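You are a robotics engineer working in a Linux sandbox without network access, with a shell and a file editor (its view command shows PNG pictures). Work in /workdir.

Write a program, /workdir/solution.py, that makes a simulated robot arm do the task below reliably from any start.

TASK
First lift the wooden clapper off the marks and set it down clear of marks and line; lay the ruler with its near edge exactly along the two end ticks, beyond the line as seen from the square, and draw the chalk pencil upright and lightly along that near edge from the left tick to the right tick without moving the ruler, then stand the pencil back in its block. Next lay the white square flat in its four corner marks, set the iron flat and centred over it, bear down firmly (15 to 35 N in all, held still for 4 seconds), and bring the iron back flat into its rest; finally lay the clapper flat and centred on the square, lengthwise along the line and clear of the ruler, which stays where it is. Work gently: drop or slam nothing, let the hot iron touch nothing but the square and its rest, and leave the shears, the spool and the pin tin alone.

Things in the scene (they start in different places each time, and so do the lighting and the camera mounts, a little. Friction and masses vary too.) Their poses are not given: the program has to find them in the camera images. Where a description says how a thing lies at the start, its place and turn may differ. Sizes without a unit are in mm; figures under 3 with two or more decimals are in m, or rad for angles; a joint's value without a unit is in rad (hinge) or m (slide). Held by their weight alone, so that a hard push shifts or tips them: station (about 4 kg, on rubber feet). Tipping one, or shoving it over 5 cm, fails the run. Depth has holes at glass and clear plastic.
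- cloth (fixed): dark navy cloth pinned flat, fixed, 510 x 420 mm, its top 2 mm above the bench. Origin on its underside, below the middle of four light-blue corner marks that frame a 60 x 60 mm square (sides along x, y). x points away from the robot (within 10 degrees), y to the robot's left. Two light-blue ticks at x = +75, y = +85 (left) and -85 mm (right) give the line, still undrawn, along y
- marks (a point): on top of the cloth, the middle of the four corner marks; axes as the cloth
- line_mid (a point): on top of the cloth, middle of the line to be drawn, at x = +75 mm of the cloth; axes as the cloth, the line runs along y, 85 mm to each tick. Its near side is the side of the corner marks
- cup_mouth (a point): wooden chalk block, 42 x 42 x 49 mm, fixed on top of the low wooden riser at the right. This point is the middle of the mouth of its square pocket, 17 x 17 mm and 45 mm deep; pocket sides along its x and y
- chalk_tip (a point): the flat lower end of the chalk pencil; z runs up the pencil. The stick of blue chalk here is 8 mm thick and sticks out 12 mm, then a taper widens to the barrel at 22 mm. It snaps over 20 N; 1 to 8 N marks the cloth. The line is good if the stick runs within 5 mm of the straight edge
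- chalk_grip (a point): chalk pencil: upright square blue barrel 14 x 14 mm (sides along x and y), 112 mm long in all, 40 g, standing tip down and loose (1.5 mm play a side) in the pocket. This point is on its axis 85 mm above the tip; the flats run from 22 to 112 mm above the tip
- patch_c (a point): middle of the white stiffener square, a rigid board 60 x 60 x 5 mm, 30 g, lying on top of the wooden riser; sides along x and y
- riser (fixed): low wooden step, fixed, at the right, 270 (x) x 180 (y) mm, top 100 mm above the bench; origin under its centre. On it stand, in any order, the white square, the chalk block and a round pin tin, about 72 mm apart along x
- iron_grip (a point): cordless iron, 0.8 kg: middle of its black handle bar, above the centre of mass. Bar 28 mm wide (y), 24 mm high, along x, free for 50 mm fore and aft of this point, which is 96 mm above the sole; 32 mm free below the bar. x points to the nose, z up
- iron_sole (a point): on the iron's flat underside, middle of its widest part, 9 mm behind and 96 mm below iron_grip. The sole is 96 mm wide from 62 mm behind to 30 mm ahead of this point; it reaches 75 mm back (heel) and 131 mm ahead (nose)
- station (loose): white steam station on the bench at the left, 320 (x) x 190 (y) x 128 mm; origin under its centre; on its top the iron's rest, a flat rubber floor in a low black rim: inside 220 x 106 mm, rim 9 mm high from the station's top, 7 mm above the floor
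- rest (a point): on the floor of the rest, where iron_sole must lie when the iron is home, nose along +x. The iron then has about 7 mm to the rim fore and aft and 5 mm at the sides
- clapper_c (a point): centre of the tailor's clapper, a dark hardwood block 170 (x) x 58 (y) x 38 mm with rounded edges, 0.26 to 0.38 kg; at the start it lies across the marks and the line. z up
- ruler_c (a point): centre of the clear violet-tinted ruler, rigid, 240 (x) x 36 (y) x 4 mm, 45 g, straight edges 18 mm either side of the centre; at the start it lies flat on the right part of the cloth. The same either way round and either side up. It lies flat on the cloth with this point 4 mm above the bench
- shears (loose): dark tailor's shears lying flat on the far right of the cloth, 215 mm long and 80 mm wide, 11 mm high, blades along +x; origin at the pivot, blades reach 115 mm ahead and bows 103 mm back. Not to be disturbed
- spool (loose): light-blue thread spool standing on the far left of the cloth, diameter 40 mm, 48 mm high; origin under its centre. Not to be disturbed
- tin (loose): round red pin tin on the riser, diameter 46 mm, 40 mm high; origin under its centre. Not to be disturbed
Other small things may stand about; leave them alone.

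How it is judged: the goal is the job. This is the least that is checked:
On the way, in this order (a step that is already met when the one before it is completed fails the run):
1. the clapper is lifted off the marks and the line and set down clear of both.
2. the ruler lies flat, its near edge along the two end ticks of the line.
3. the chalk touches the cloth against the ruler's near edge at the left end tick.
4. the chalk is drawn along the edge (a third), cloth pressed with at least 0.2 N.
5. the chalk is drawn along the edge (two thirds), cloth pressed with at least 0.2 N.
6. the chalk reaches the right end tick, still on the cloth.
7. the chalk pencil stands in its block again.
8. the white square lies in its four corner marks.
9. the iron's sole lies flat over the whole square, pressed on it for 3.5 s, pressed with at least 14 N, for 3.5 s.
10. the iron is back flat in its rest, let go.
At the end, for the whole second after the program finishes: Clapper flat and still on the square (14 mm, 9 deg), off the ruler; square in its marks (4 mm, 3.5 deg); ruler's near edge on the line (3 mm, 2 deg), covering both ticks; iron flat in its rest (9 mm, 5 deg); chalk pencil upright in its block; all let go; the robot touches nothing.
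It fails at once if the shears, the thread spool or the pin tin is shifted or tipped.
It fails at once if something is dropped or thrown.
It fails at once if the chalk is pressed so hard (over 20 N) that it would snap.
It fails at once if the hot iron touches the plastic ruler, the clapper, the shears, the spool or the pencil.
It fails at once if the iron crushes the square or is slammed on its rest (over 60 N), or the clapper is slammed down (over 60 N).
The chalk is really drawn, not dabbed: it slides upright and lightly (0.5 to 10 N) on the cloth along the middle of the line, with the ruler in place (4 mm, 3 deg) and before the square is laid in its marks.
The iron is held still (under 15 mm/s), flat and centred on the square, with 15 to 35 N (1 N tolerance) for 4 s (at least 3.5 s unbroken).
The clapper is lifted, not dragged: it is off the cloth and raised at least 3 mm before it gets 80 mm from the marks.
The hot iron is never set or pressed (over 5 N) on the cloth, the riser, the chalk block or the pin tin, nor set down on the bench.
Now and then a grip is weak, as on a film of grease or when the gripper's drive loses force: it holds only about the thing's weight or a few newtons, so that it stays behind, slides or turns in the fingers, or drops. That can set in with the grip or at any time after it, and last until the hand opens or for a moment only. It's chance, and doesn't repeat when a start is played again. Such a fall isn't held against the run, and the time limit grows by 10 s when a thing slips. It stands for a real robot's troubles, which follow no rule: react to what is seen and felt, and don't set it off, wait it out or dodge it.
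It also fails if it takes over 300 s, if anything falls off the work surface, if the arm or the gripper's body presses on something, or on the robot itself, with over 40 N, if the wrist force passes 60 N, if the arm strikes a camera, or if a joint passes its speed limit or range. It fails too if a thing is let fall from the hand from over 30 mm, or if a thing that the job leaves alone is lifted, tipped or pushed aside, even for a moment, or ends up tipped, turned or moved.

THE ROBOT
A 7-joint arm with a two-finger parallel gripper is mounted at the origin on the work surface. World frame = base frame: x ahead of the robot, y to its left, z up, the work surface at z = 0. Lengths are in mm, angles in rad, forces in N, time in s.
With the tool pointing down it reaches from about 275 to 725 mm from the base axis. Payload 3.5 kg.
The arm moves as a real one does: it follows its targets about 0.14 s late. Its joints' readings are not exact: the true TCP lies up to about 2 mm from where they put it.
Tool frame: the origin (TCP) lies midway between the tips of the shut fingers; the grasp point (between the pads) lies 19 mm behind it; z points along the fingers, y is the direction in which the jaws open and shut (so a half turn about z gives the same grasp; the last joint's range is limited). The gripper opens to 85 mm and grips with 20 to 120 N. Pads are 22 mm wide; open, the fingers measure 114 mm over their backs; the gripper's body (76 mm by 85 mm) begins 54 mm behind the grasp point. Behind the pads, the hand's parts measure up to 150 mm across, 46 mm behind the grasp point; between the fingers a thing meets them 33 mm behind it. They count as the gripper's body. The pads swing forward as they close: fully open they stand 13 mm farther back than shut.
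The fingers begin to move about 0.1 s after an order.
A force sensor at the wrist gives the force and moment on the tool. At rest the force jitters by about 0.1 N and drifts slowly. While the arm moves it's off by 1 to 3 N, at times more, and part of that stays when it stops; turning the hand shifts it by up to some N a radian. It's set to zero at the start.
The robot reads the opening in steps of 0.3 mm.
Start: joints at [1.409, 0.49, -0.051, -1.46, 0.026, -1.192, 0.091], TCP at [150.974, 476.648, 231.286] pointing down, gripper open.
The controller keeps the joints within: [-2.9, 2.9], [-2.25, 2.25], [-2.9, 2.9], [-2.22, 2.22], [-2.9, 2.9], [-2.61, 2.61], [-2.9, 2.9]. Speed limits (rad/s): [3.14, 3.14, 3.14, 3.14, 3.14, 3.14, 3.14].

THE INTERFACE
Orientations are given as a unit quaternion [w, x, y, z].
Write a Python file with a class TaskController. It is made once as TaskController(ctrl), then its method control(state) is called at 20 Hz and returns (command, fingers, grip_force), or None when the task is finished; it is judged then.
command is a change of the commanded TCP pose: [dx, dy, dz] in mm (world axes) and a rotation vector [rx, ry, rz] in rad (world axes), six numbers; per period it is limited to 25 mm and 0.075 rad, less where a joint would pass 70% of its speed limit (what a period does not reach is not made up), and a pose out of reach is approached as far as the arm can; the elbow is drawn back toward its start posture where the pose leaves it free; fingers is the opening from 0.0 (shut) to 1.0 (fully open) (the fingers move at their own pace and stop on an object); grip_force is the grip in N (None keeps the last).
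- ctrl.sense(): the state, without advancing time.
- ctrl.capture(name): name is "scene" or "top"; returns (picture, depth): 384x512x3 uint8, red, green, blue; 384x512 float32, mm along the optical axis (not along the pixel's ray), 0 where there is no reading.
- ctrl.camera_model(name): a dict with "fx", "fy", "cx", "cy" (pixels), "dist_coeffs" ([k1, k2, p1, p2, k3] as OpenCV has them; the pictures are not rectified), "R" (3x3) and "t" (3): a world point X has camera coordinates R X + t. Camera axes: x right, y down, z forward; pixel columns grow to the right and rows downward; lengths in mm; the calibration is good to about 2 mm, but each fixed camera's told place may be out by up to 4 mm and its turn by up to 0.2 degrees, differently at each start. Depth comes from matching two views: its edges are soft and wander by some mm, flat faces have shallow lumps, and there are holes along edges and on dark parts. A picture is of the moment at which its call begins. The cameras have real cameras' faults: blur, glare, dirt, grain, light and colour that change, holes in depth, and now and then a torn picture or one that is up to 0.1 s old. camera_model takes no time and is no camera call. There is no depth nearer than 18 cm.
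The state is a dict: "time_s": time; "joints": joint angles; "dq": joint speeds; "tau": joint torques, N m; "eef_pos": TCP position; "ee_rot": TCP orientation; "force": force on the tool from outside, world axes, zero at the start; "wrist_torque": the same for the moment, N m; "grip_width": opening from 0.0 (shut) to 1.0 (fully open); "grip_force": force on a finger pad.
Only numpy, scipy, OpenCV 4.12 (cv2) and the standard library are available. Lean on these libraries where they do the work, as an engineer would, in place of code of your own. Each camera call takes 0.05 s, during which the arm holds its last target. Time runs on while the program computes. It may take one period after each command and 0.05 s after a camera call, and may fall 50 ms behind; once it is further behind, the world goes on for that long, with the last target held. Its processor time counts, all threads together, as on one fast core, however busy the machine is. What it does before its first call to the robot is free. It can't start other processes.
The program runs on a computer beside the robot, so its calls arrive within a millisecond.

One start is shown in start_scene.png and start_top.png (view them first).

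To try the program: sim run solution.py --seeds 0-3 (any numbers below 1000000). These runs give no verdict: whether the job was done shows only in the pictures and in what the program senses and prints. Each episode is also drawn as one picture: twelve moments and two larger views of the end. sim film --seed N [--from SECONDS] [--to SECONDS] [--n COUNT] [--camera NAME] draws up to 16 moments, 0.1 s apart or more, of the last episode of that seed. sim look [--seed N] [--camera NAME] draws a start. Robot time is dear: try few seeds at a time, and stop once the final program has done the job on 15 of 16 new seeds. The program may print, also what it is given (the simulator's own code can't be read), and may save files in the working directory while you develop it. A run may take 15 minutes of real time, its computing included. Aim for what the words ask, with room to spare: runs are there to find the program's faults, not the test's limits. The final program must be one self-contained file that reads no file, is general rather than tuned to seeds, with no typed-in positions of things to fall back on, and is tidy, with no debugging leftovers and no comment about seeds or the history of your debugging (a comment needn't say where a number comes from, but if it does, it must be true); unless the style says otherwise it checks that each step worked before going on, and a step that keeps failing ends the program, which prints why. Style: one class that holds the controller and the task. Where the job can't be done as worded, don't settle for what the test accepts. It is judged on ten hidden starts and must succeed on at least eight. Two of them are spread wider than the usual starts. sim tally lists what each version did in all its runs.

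View /workdir/start_scene.png

View /workdir/start_top.png

```bash
cd /workdir; ls -la; sim --help; nproc; python3 -V; python3 -c "import matplotlib; print(matplotlib.__version__)"
```

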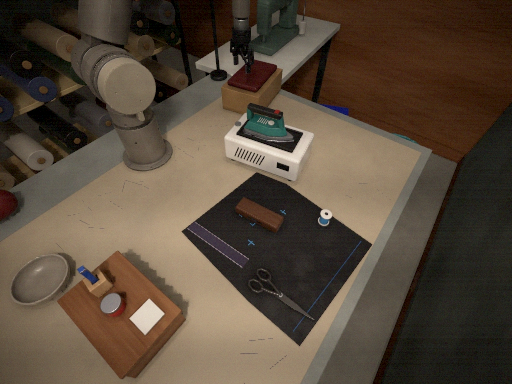

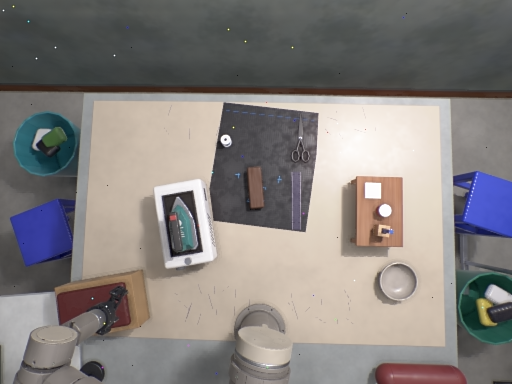

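```text
total 524
drwxr-xr-x  3 agent agent   4096 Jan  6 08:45 .
drwxr-xr-x 23 root  root    4096 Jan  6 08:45 ..
drwxr-xr-x  2 agent agent   4096 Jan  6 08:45 pics
-rw-r--r--  1 agent agent 329367 Jan  1  1970 start_scene.png
-rw-r--r--  1 agent agent 191378 Jan  1  1970 start_top.png
usage: sim [-h] {run,look,film,tally} ...

positional arguments:
  {run,look,film,tally}

options:
  -h, --help            show this help message and exit
4
Python 3.13.15
Traceback (most recent call last):
  File "<string>", line 1, in <module>
    import matplotlib; print(matplotlib.__version__)
    ^^^^^^^^^^^^^^^^^
ModuleNotFoundError: No module named 'matplotlib'
```

```bash
cd /workdir; sim run --help; sim look --help; sim film --help; sim tally; ls pics; python3 -c "
import cv2
for n in ['scene','top']:
    a=cv2.imread(f'start_{n}.png'); print(a.shape); cv2.imwrite(f'/tmp/{n}.png',cv2.resize(a,None,fx=3,fy=3,interpolation=cv2.INTER_CUBIC))
"; pip list 2>/dev/null
```

View /tmp/top.png

View /tmp/scene.png

```text
usage: sim run [-h] [--seeds SEEDS] [--film] program

positional arguments:
  program

options:
  -h, --help     show this help message and exit
  --seeds SEEDS
  --film
usage: sim look [-h] [--seed SEED] [--camera CAMERA]

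options:
  -h, --help       show this help message and exit
  --seed SEED
  --camera CAMERA
usage: sim film [-h] [--seed SEED] [--from START] [--to STOP] [--n N]
                [--camera CAMERA]

options:
  -h, --help       show this help message and exit
  --seed SEED
  --from START
  --to STOP
  --n N
  --camera CAMERA
no runs yet
(384, 512, 3)
(384, 512, 3)
```

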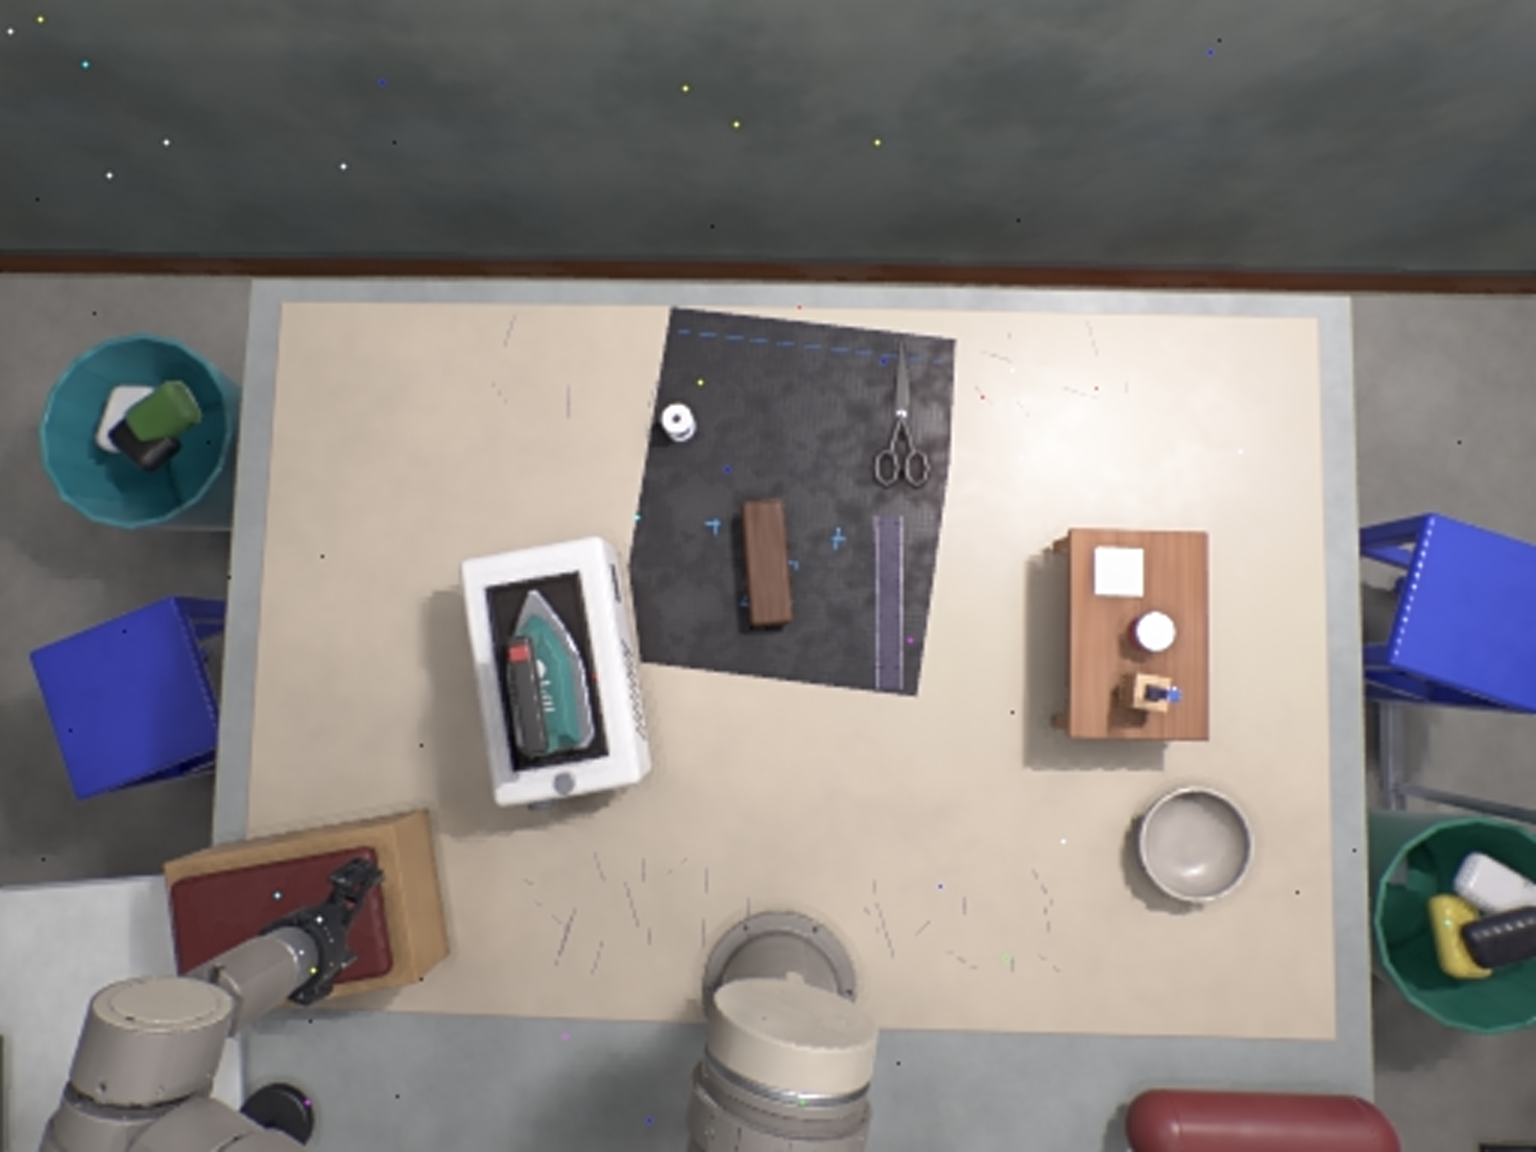

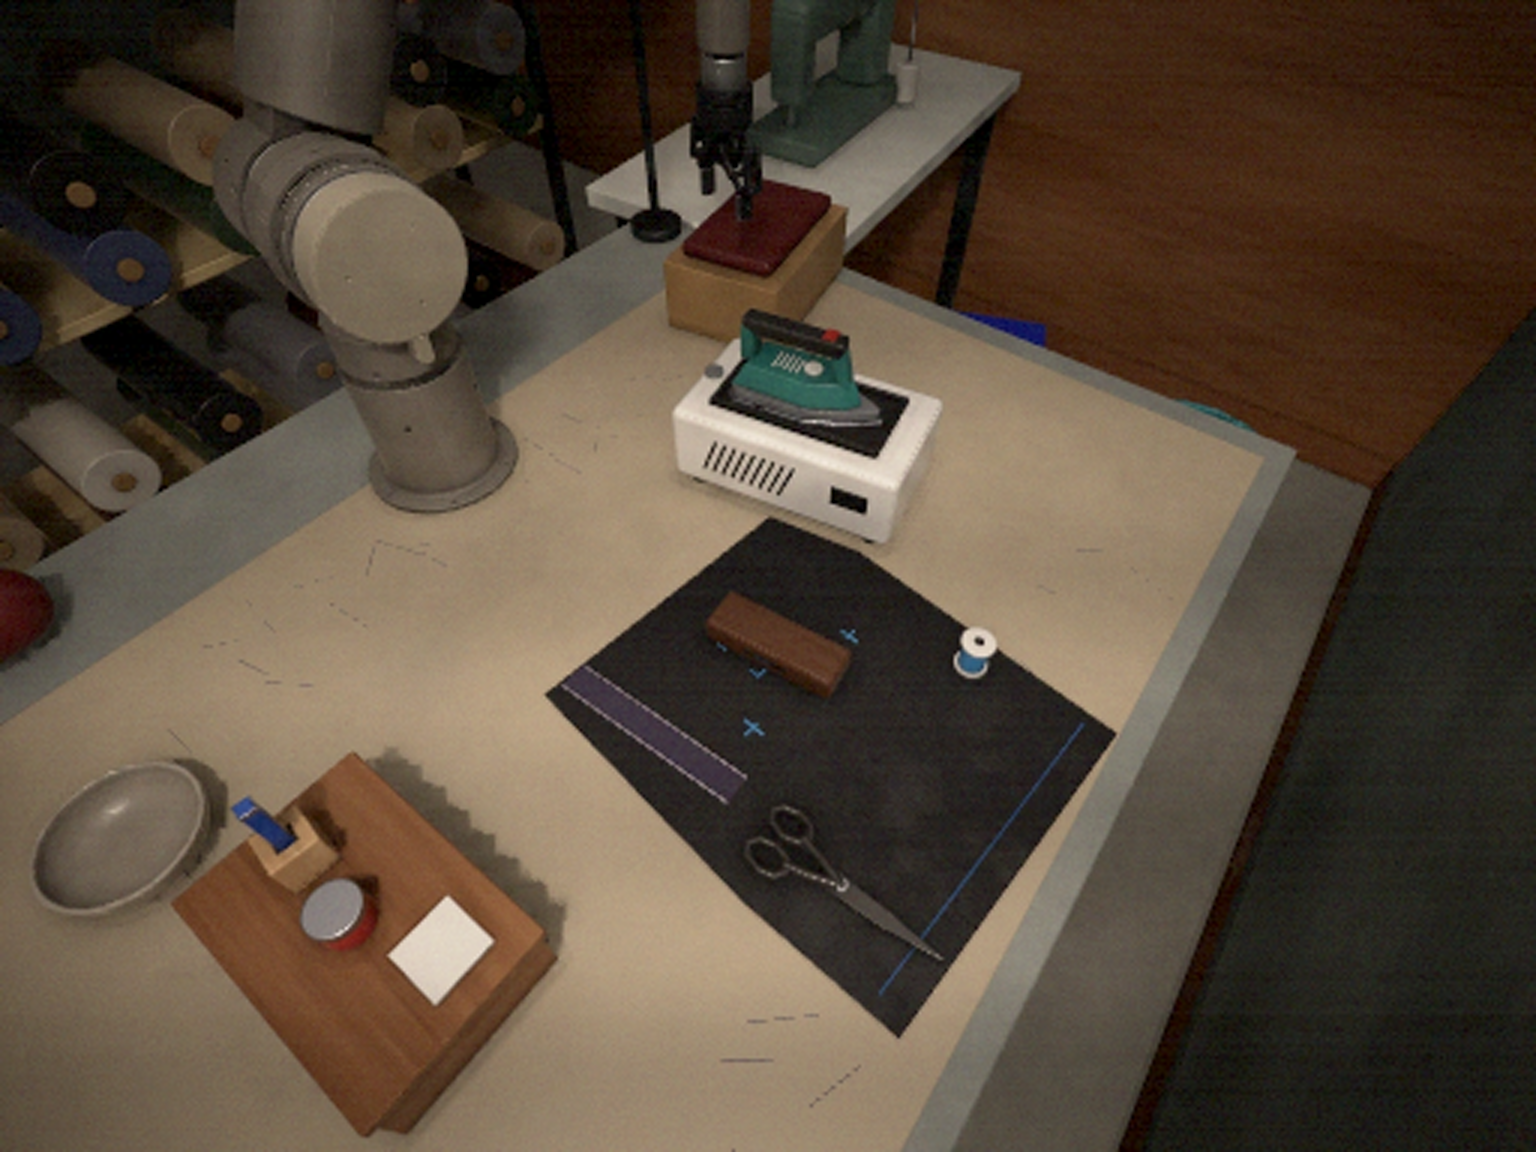

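```bash
cd /workdir; mkdir -p data; cat > grab.py <<'E'
import numpy as np, pickle, time, os
class TaskController:
    def __init__(s, ctrl): s.c=ctrl
    def control(s, st):
        d={'state':st}
        for n in ('top','scene'):
            d[n+'_m']=s.c.camera_model(n); d[n]=[]
        for i in range(8):
            for n in ('top','scene'):
                d[n].append(s.c.capture(n))
        name='data/g_%d.pkl'%int(abs(d['top_m']['t'][0]*1e3))
        pickle.dump(d,open(name,'wb')); print('SAVED',name)
        print(st, d['top_m'], d['scene_m'])
        return None
E
time sim run grab.py --seeds 0-1; ls data pics
```

```text
seed 0: ran (2.1 s)
  peaks (forces smoothed over 0.04 s; joint_speed as a share of its limit): {'wrist_N': 0.25, 'joint_speed': 0.0}
  printed:
    SAVED data/g_6502.pkl
    {'time_s': 0.0, 'joints': array([ 1.40943148,  0.49777074, -0.04886007, -1.4665823 ,  0.02672128,
           -1.19228836,  0.09111525]), 'dq': array([-0.00094616,  0.00464693,  0.0012821 , -0.00285443,  0.00156982,
            0.00166721, -0.00013065]), 'tau': array([-1.91789823e-01, -6.47126196e+01, -7.48177016e+00,  2.27231143e+01,
           -1.97016592e+00, -1.29606237e-01,  4.73374699e-03]), 'eef_pos': array([149.03459312, 473.14433791, 225.20237481]), 'ee_rot': array([ 0.00426874,  0.80648339,  0.59121229, -0.00585981]), 'force': array([0., 0., 0.]), 'wrist_torque': array([-0.00185588, -0.00120045, -0.00279153]), 'grip_force': 0.0, 'grip_width': 0.9993793911007026} {'fx': 314.064, 'fy': 313.624, 'cx': 254.132, 'cy': 191.652, 'dist_coeffs': array([-0.05533,  0.06123, -0.00026,  0.00124, -0.02078]), 'R': array([[-0.00592627, -0.99997999,  0.00221158],
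           [-0.99590438,  0.00570255, -0.09023272],
           [ 0.0902183 , -0.00273726, -0.99591825]]), 't': array([   6.50207244,  576.47959695, 1237.49905032])} {'fx': 265.7422222222222, 'fy': 265.7422222222222, 'cx': 255.5, 'cy': 191.5, 'dist_coeffs': array([ 0.001 , -0.0002,  0.    ,  0.    ,  0.    ]), 'R': array([[ 0.78018769,  0.62554478,  0.00094244],
           [ 0.49876853, -0.62115998, -0.60447517],
           [-0.37754088,  0.47207415, -0.79662343]]), 't': array([-443.28899569, -180.39288981, 1177.06421658])}
seed 1: ran (2.1 s)
  peaks (forces smoothed over 0.04 s; joint_speed as a share of its limit): {'wrist_N': 0.25, 'joint_speed': 0.0}
  printed:
    SAVED data/g_27313.pkl
    {'time_s': 0.0, 'joints': array([ 1.40944143,  0.49777985, -0.04887394, -1.4665922 ,  0.02672409,
           -1.19226205,  0.09109559]), 'dq': array([-0.00076005,  0.0051196 ,  0.00371032, -0.00175339,  0.00172958,
            0.00070113,  0.00023398]), 'tau': array([-1.91112366e-01, -6.47075786e+01, -7.47934681e+00,  2.27291149e+01,
           -1.96567553e+00, -1.27670171e-01,  4.65481975e-03]), 'eef_pos': array([149.03619376, 473.1460062 , 225.19585909]), 'ee_rot': array([ 0.00426786,  0.80647867,  0.59121878, -0.00585546]), 'force': array([0., 0., 0.]), 'wrist_torque': array([ 0.00275471, -0.00630266,  0.00186471]), 'grip_force': 0.0, 'grip_width': 0.9993793911007026} {'fx': 314.064, 'fy': 313.624, 'cx': 254.132, 'cy': 191.652, 'dist_coeffs': array([-0.05533,  0.06123, -0.00026,  0.00124, -0.02078]), 'R': array([[-2.01742891e-02, -9.99795455e-01, -1.43031801e-03],
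           [-9.94819442e-01,  2.02164088e-02, -9.96271733e-02],
           [ 9.96357110e-02, -5.86999232e-04, -9.95023809e-01]]), 't': array([  27.31326687,  575.05192314, 1256.01854395])} {'fx': 265.7422222222222, 'fy': 265.7422222222222, 'cx': 255.5, 'cy': 191.5, 'dist_coeffs': array([ 0.001 , -0.0002,  0.    ,  0.    ,  0.    ]), 'R': array([[ 0.79622647,  0.60496774,  0.00611948],
           [ 0.46632014, -0.60723885, -0.64327794],
           [-0.38544641,  0.51504856, -0.76560829]]), 't': array([-457.73630493, -151.9373827 , 1159.2473719 ])}
2 run
data:
g_27313.pkl
g_6502.pkl

pics:

real	0m6.924s
user	0m0.028s
sys	0m0.000s
```

```bash
cd /workdir; sed -i "s/        print(st, d.*//; s/range(8)/range(6)/" grab.py; sim run grab.py --seeds 2-19 | grep SAVED | awk '{print NR+1,$2}' > /tmp/map; mv data/g_6502.pkl data/s0.pkl; mv data/g_27313.pkl data/s1.pkl; while read i f; do mv $f data/s$i.pkl; done < /tmp/map; ls data; sim tally
cat > /tmp/m.py <<'E'
import pickle,cv2,numpy as np
for n in ('top','scene'):
  ims=[]
  for i in range(20):
    d=pickle.load(open(f'data/s{i}.pkl','rb'))
    a=d[n][0][0][:,:,::-1]
    a=a[70:370,60:460] if n=='top' else a[60:384,0:432]
    a=a.copy(); cv2.putText(a,str(i),(5,20),0,.7,(0,255,255),2); ims.append(a)
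  cv2.imwrite(f'/tmp/{n}_all.png',np.vstack([np.hstack(ims[r*5:r*5+5]) for r in range(4)]))
E
python3 /tmp/m.py
```

View /tmp/top_all.png

View /tmp/scene_all.png

```text
s0.pkl
s1.pkl
s10.pkl
s11.pkl
s12.pkl
s13.pkl
s14.pkl
s15.pkl
s16.pkl
s17.pkl
s18.pkl
s19.pkl
s2.pkl
s3.pkl
s4.pkl
s5.pkl
s6.pkl
s7.pkl
s8.pkl
s9.pkl
version 1, grab.py: 2 runs, on seeds 0-1; peak wrist force 0 N, highest fall 0 mm, largest shift of a thing to be left alone 0 mm
version 2, grab.py: 18 runs, on seeds 2-19; peak wrist force 0 N, highest fall 0 mm, largest shift of a thing to be left alone 0 mm
The program as it stands hasn't run.
```

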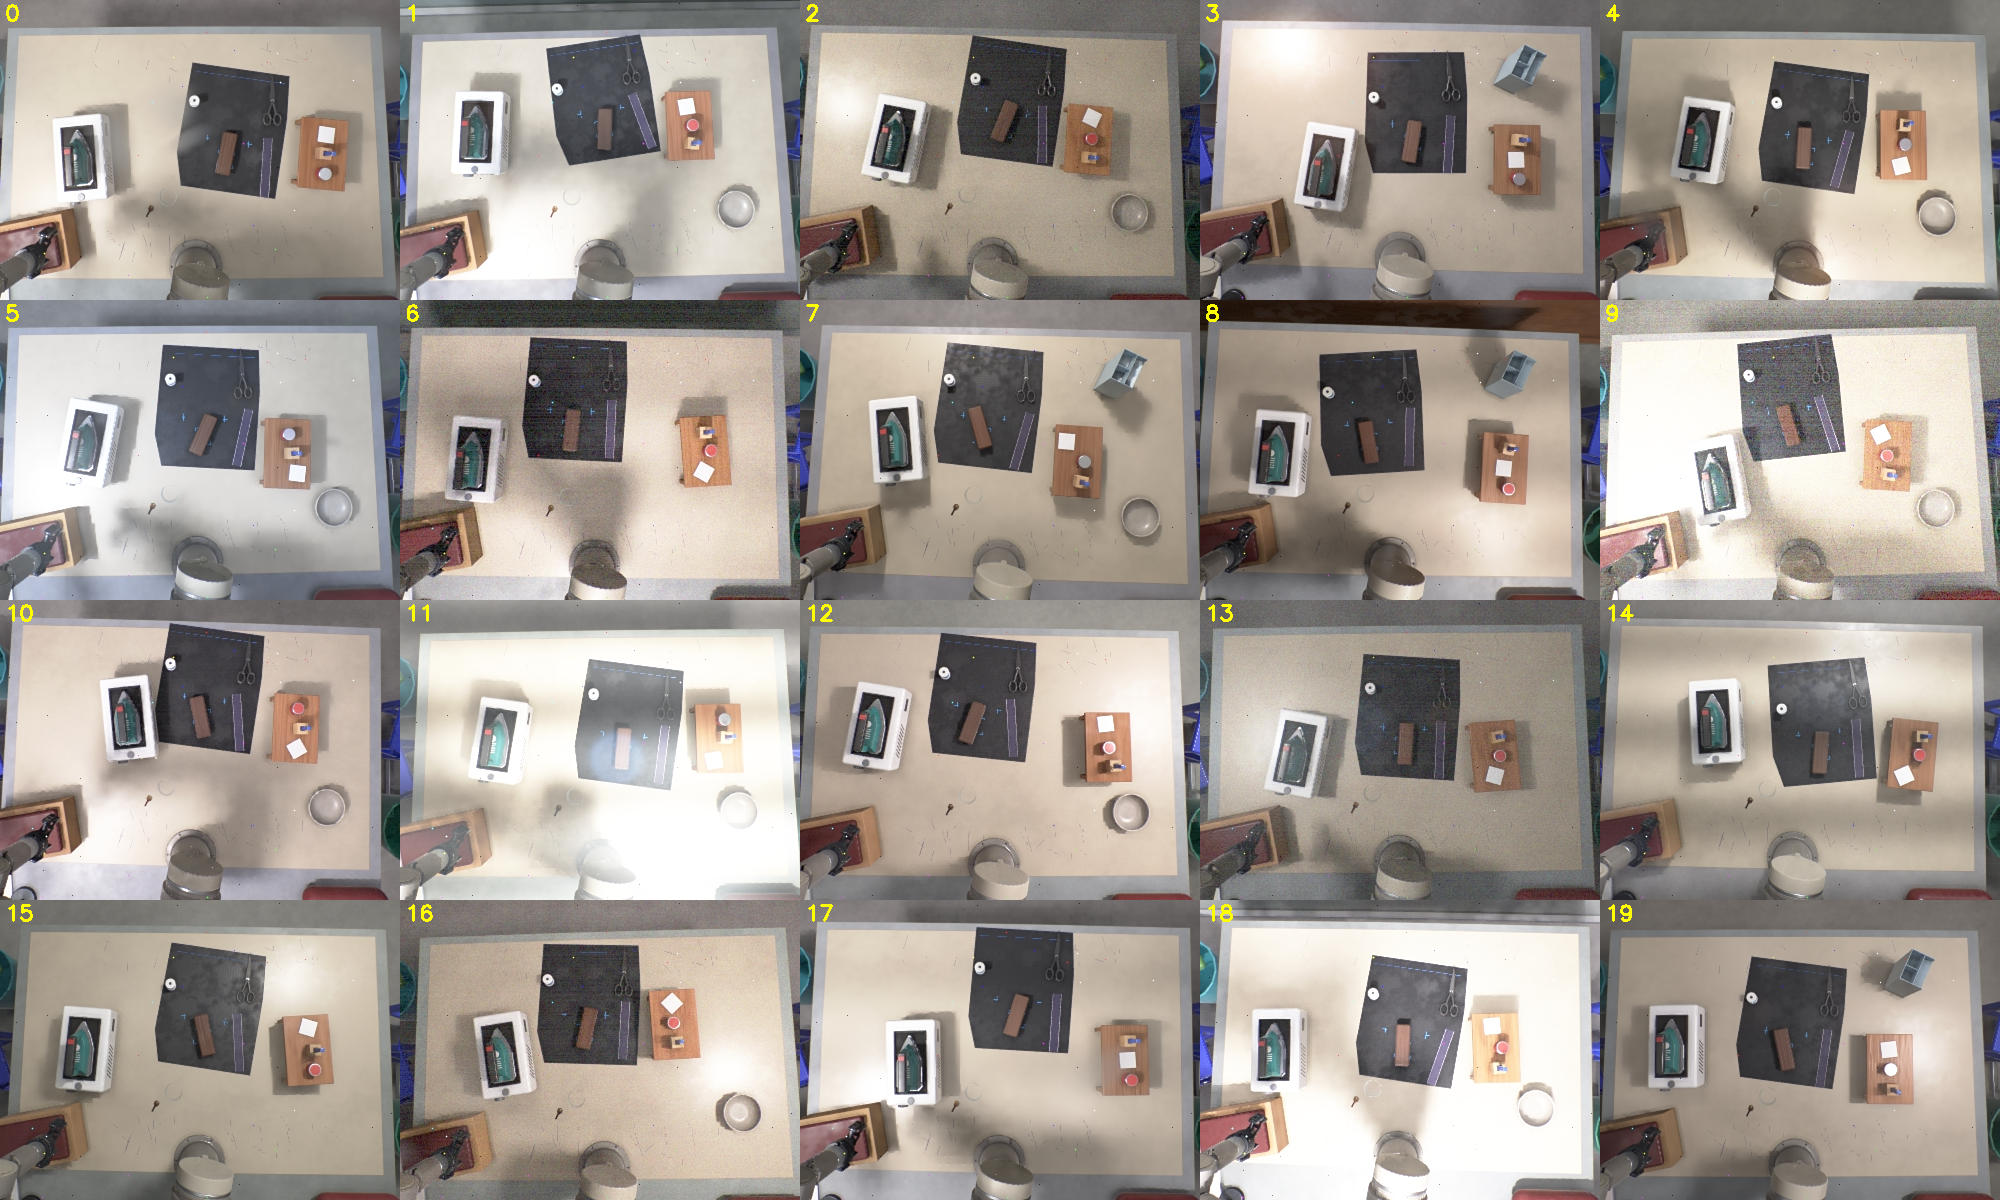

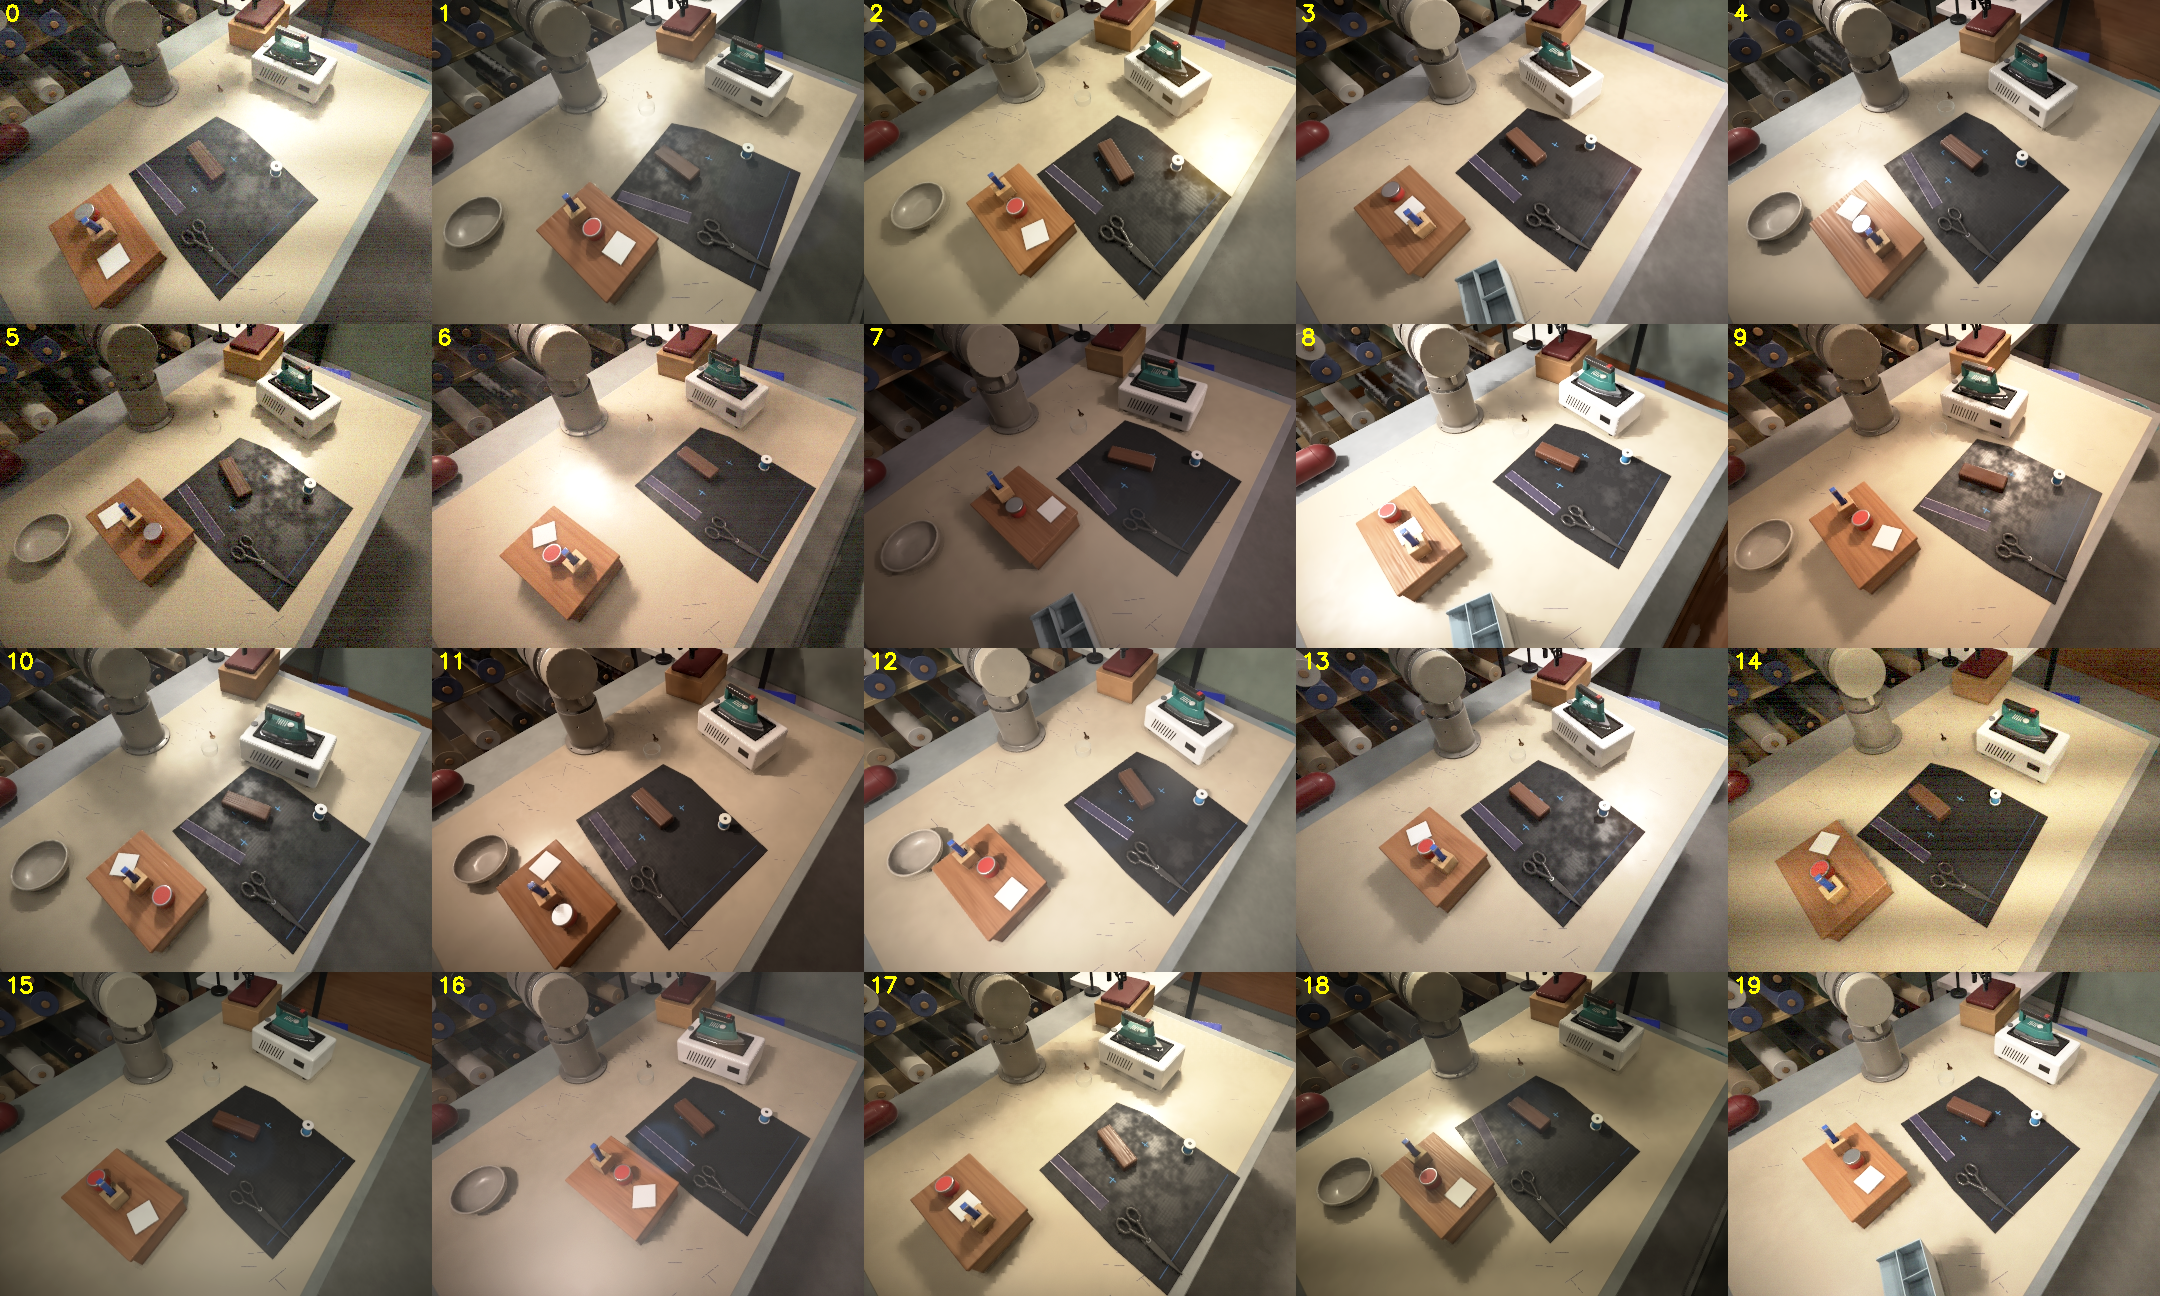

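```bash
cd /workdir; cat > dev.py <<'E'
import pickle,cv2,numpy as np
def load(i): return pickle.load(open(f'/workdir/data/s{i}.pkl','rb'))
def K(m): return np.array([[m['fx'],0,m['cx']],[0,m['fy'],m['cy']],[0,0,1]])
def proj(m,P):
    c=P@m['R'].T+m['t']; x=c[...,0]/c[...,2]; y=c[...,1]/c[...,2]; k1,k2,p1,p2,k3=m['dist_coeffs']; r=x*x+y*y
    f=1+r*(k1+r*(k2+r*k3))
    return np.stack([m['fx']*(x*f+2*p1*x*y+p2*(r+2*x*x))+m['cx'],m['fy']*(y*f+p1*(r+2*y*y)+2*p2*x*y)+m['cy']],-1)
def avg(fr):
    im=np.mean([f[0] for f in fr],0).astype(np.float32)
    D=np.array([f[1] for f in fr]); n=(D>0).sum(0); return im,np.where(n>0,D.sum(0)/np.maximum(n,1),0)
def ortho(m,im,z,x0,x1,y0,y1,res=1):
    X,Y=np.meshgrid(np.arange(x1,x0,-res),np.arange(y1,y0,-res),indexing='ij')
    uv=proj(m,np.stack([X,Y,X*0+z],-1)).astype(np.float32)
    return cv2.remap(im,uv[...,0],uv[...,1],cv2.INTER_CUBIC)
def cloud(m,D):
    v,u=np.mgrid[:384,:512]; p=cv2.undistortPoints(np.stack([u,v],-1).reshape(-1,1,2).astype(np.float64),K(m),m['dist_coeffs']).reshape(384,512,2)
    c=np.dstack([p,np.ones((384,512))])*D[...,None]; P=(c-m['t'])@m['R']; P[D==0]=np.nan; return P
def save(n,a): cv2.imwrite(n,np.clip(a,0,255).astype(np.uint8)[...,::-1])
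E
cat > /tmp/a.py <<'E'
import sys; sys.path.insert(0,'/workdir')
from dev import *
rows=[]
for i in (0,9):
    d=load(i); r=[]
    for n in ('top','scene'):
        im,D=avg(d[n]); m=d[n+'_m']; P=cloud(m,D)
        print(n,-m['R'].T@m['t'])
        h=cv2.applyColorMap(np.nan_to_num(np.clip((P[...,2]+10)*1,0,255)).astype(np.uint8),cv2.COLORMAP_TURBO)[...,::-1].copy(); h[D==0]=0
        h2=cv2.applyColorMap(np.nan_to_num(np.clip((P[...,2]+10)*12,0,255)).astype(np.uint8),cv2.COLORMAP_TURBO)[...,::-1].copy(); h2[D==0]=0
        r+=[h,h2]
    rows.append(np.hstack(r))
save('/tmp/a.png',np.vstack(rows))
rows=[]
for n in ('top','scene'):
  r=[]
  for i in (0,9,11):
    d=load(i); im,D=avg(d[n]); m=d[n+'_m']
    r.append(ortho(m,im,2,330,730,-280,200,.7))
  rows.append(np.hstack(r))
save('/tmp/b.png',np.vstack(rows))
E
python3 /tmp/a.py
```

View /tmp/a.png

View /tmp/b.png

```text
top [ 462.5120282     6.60189766 1284.45083242]
scene [ 880.21277294 -390.41731072  829.05168488]
top [ 455.54083907   15.26036461 1310.80432581]
scene [ 888.9819595  -384.47523206  802.71760545]
```

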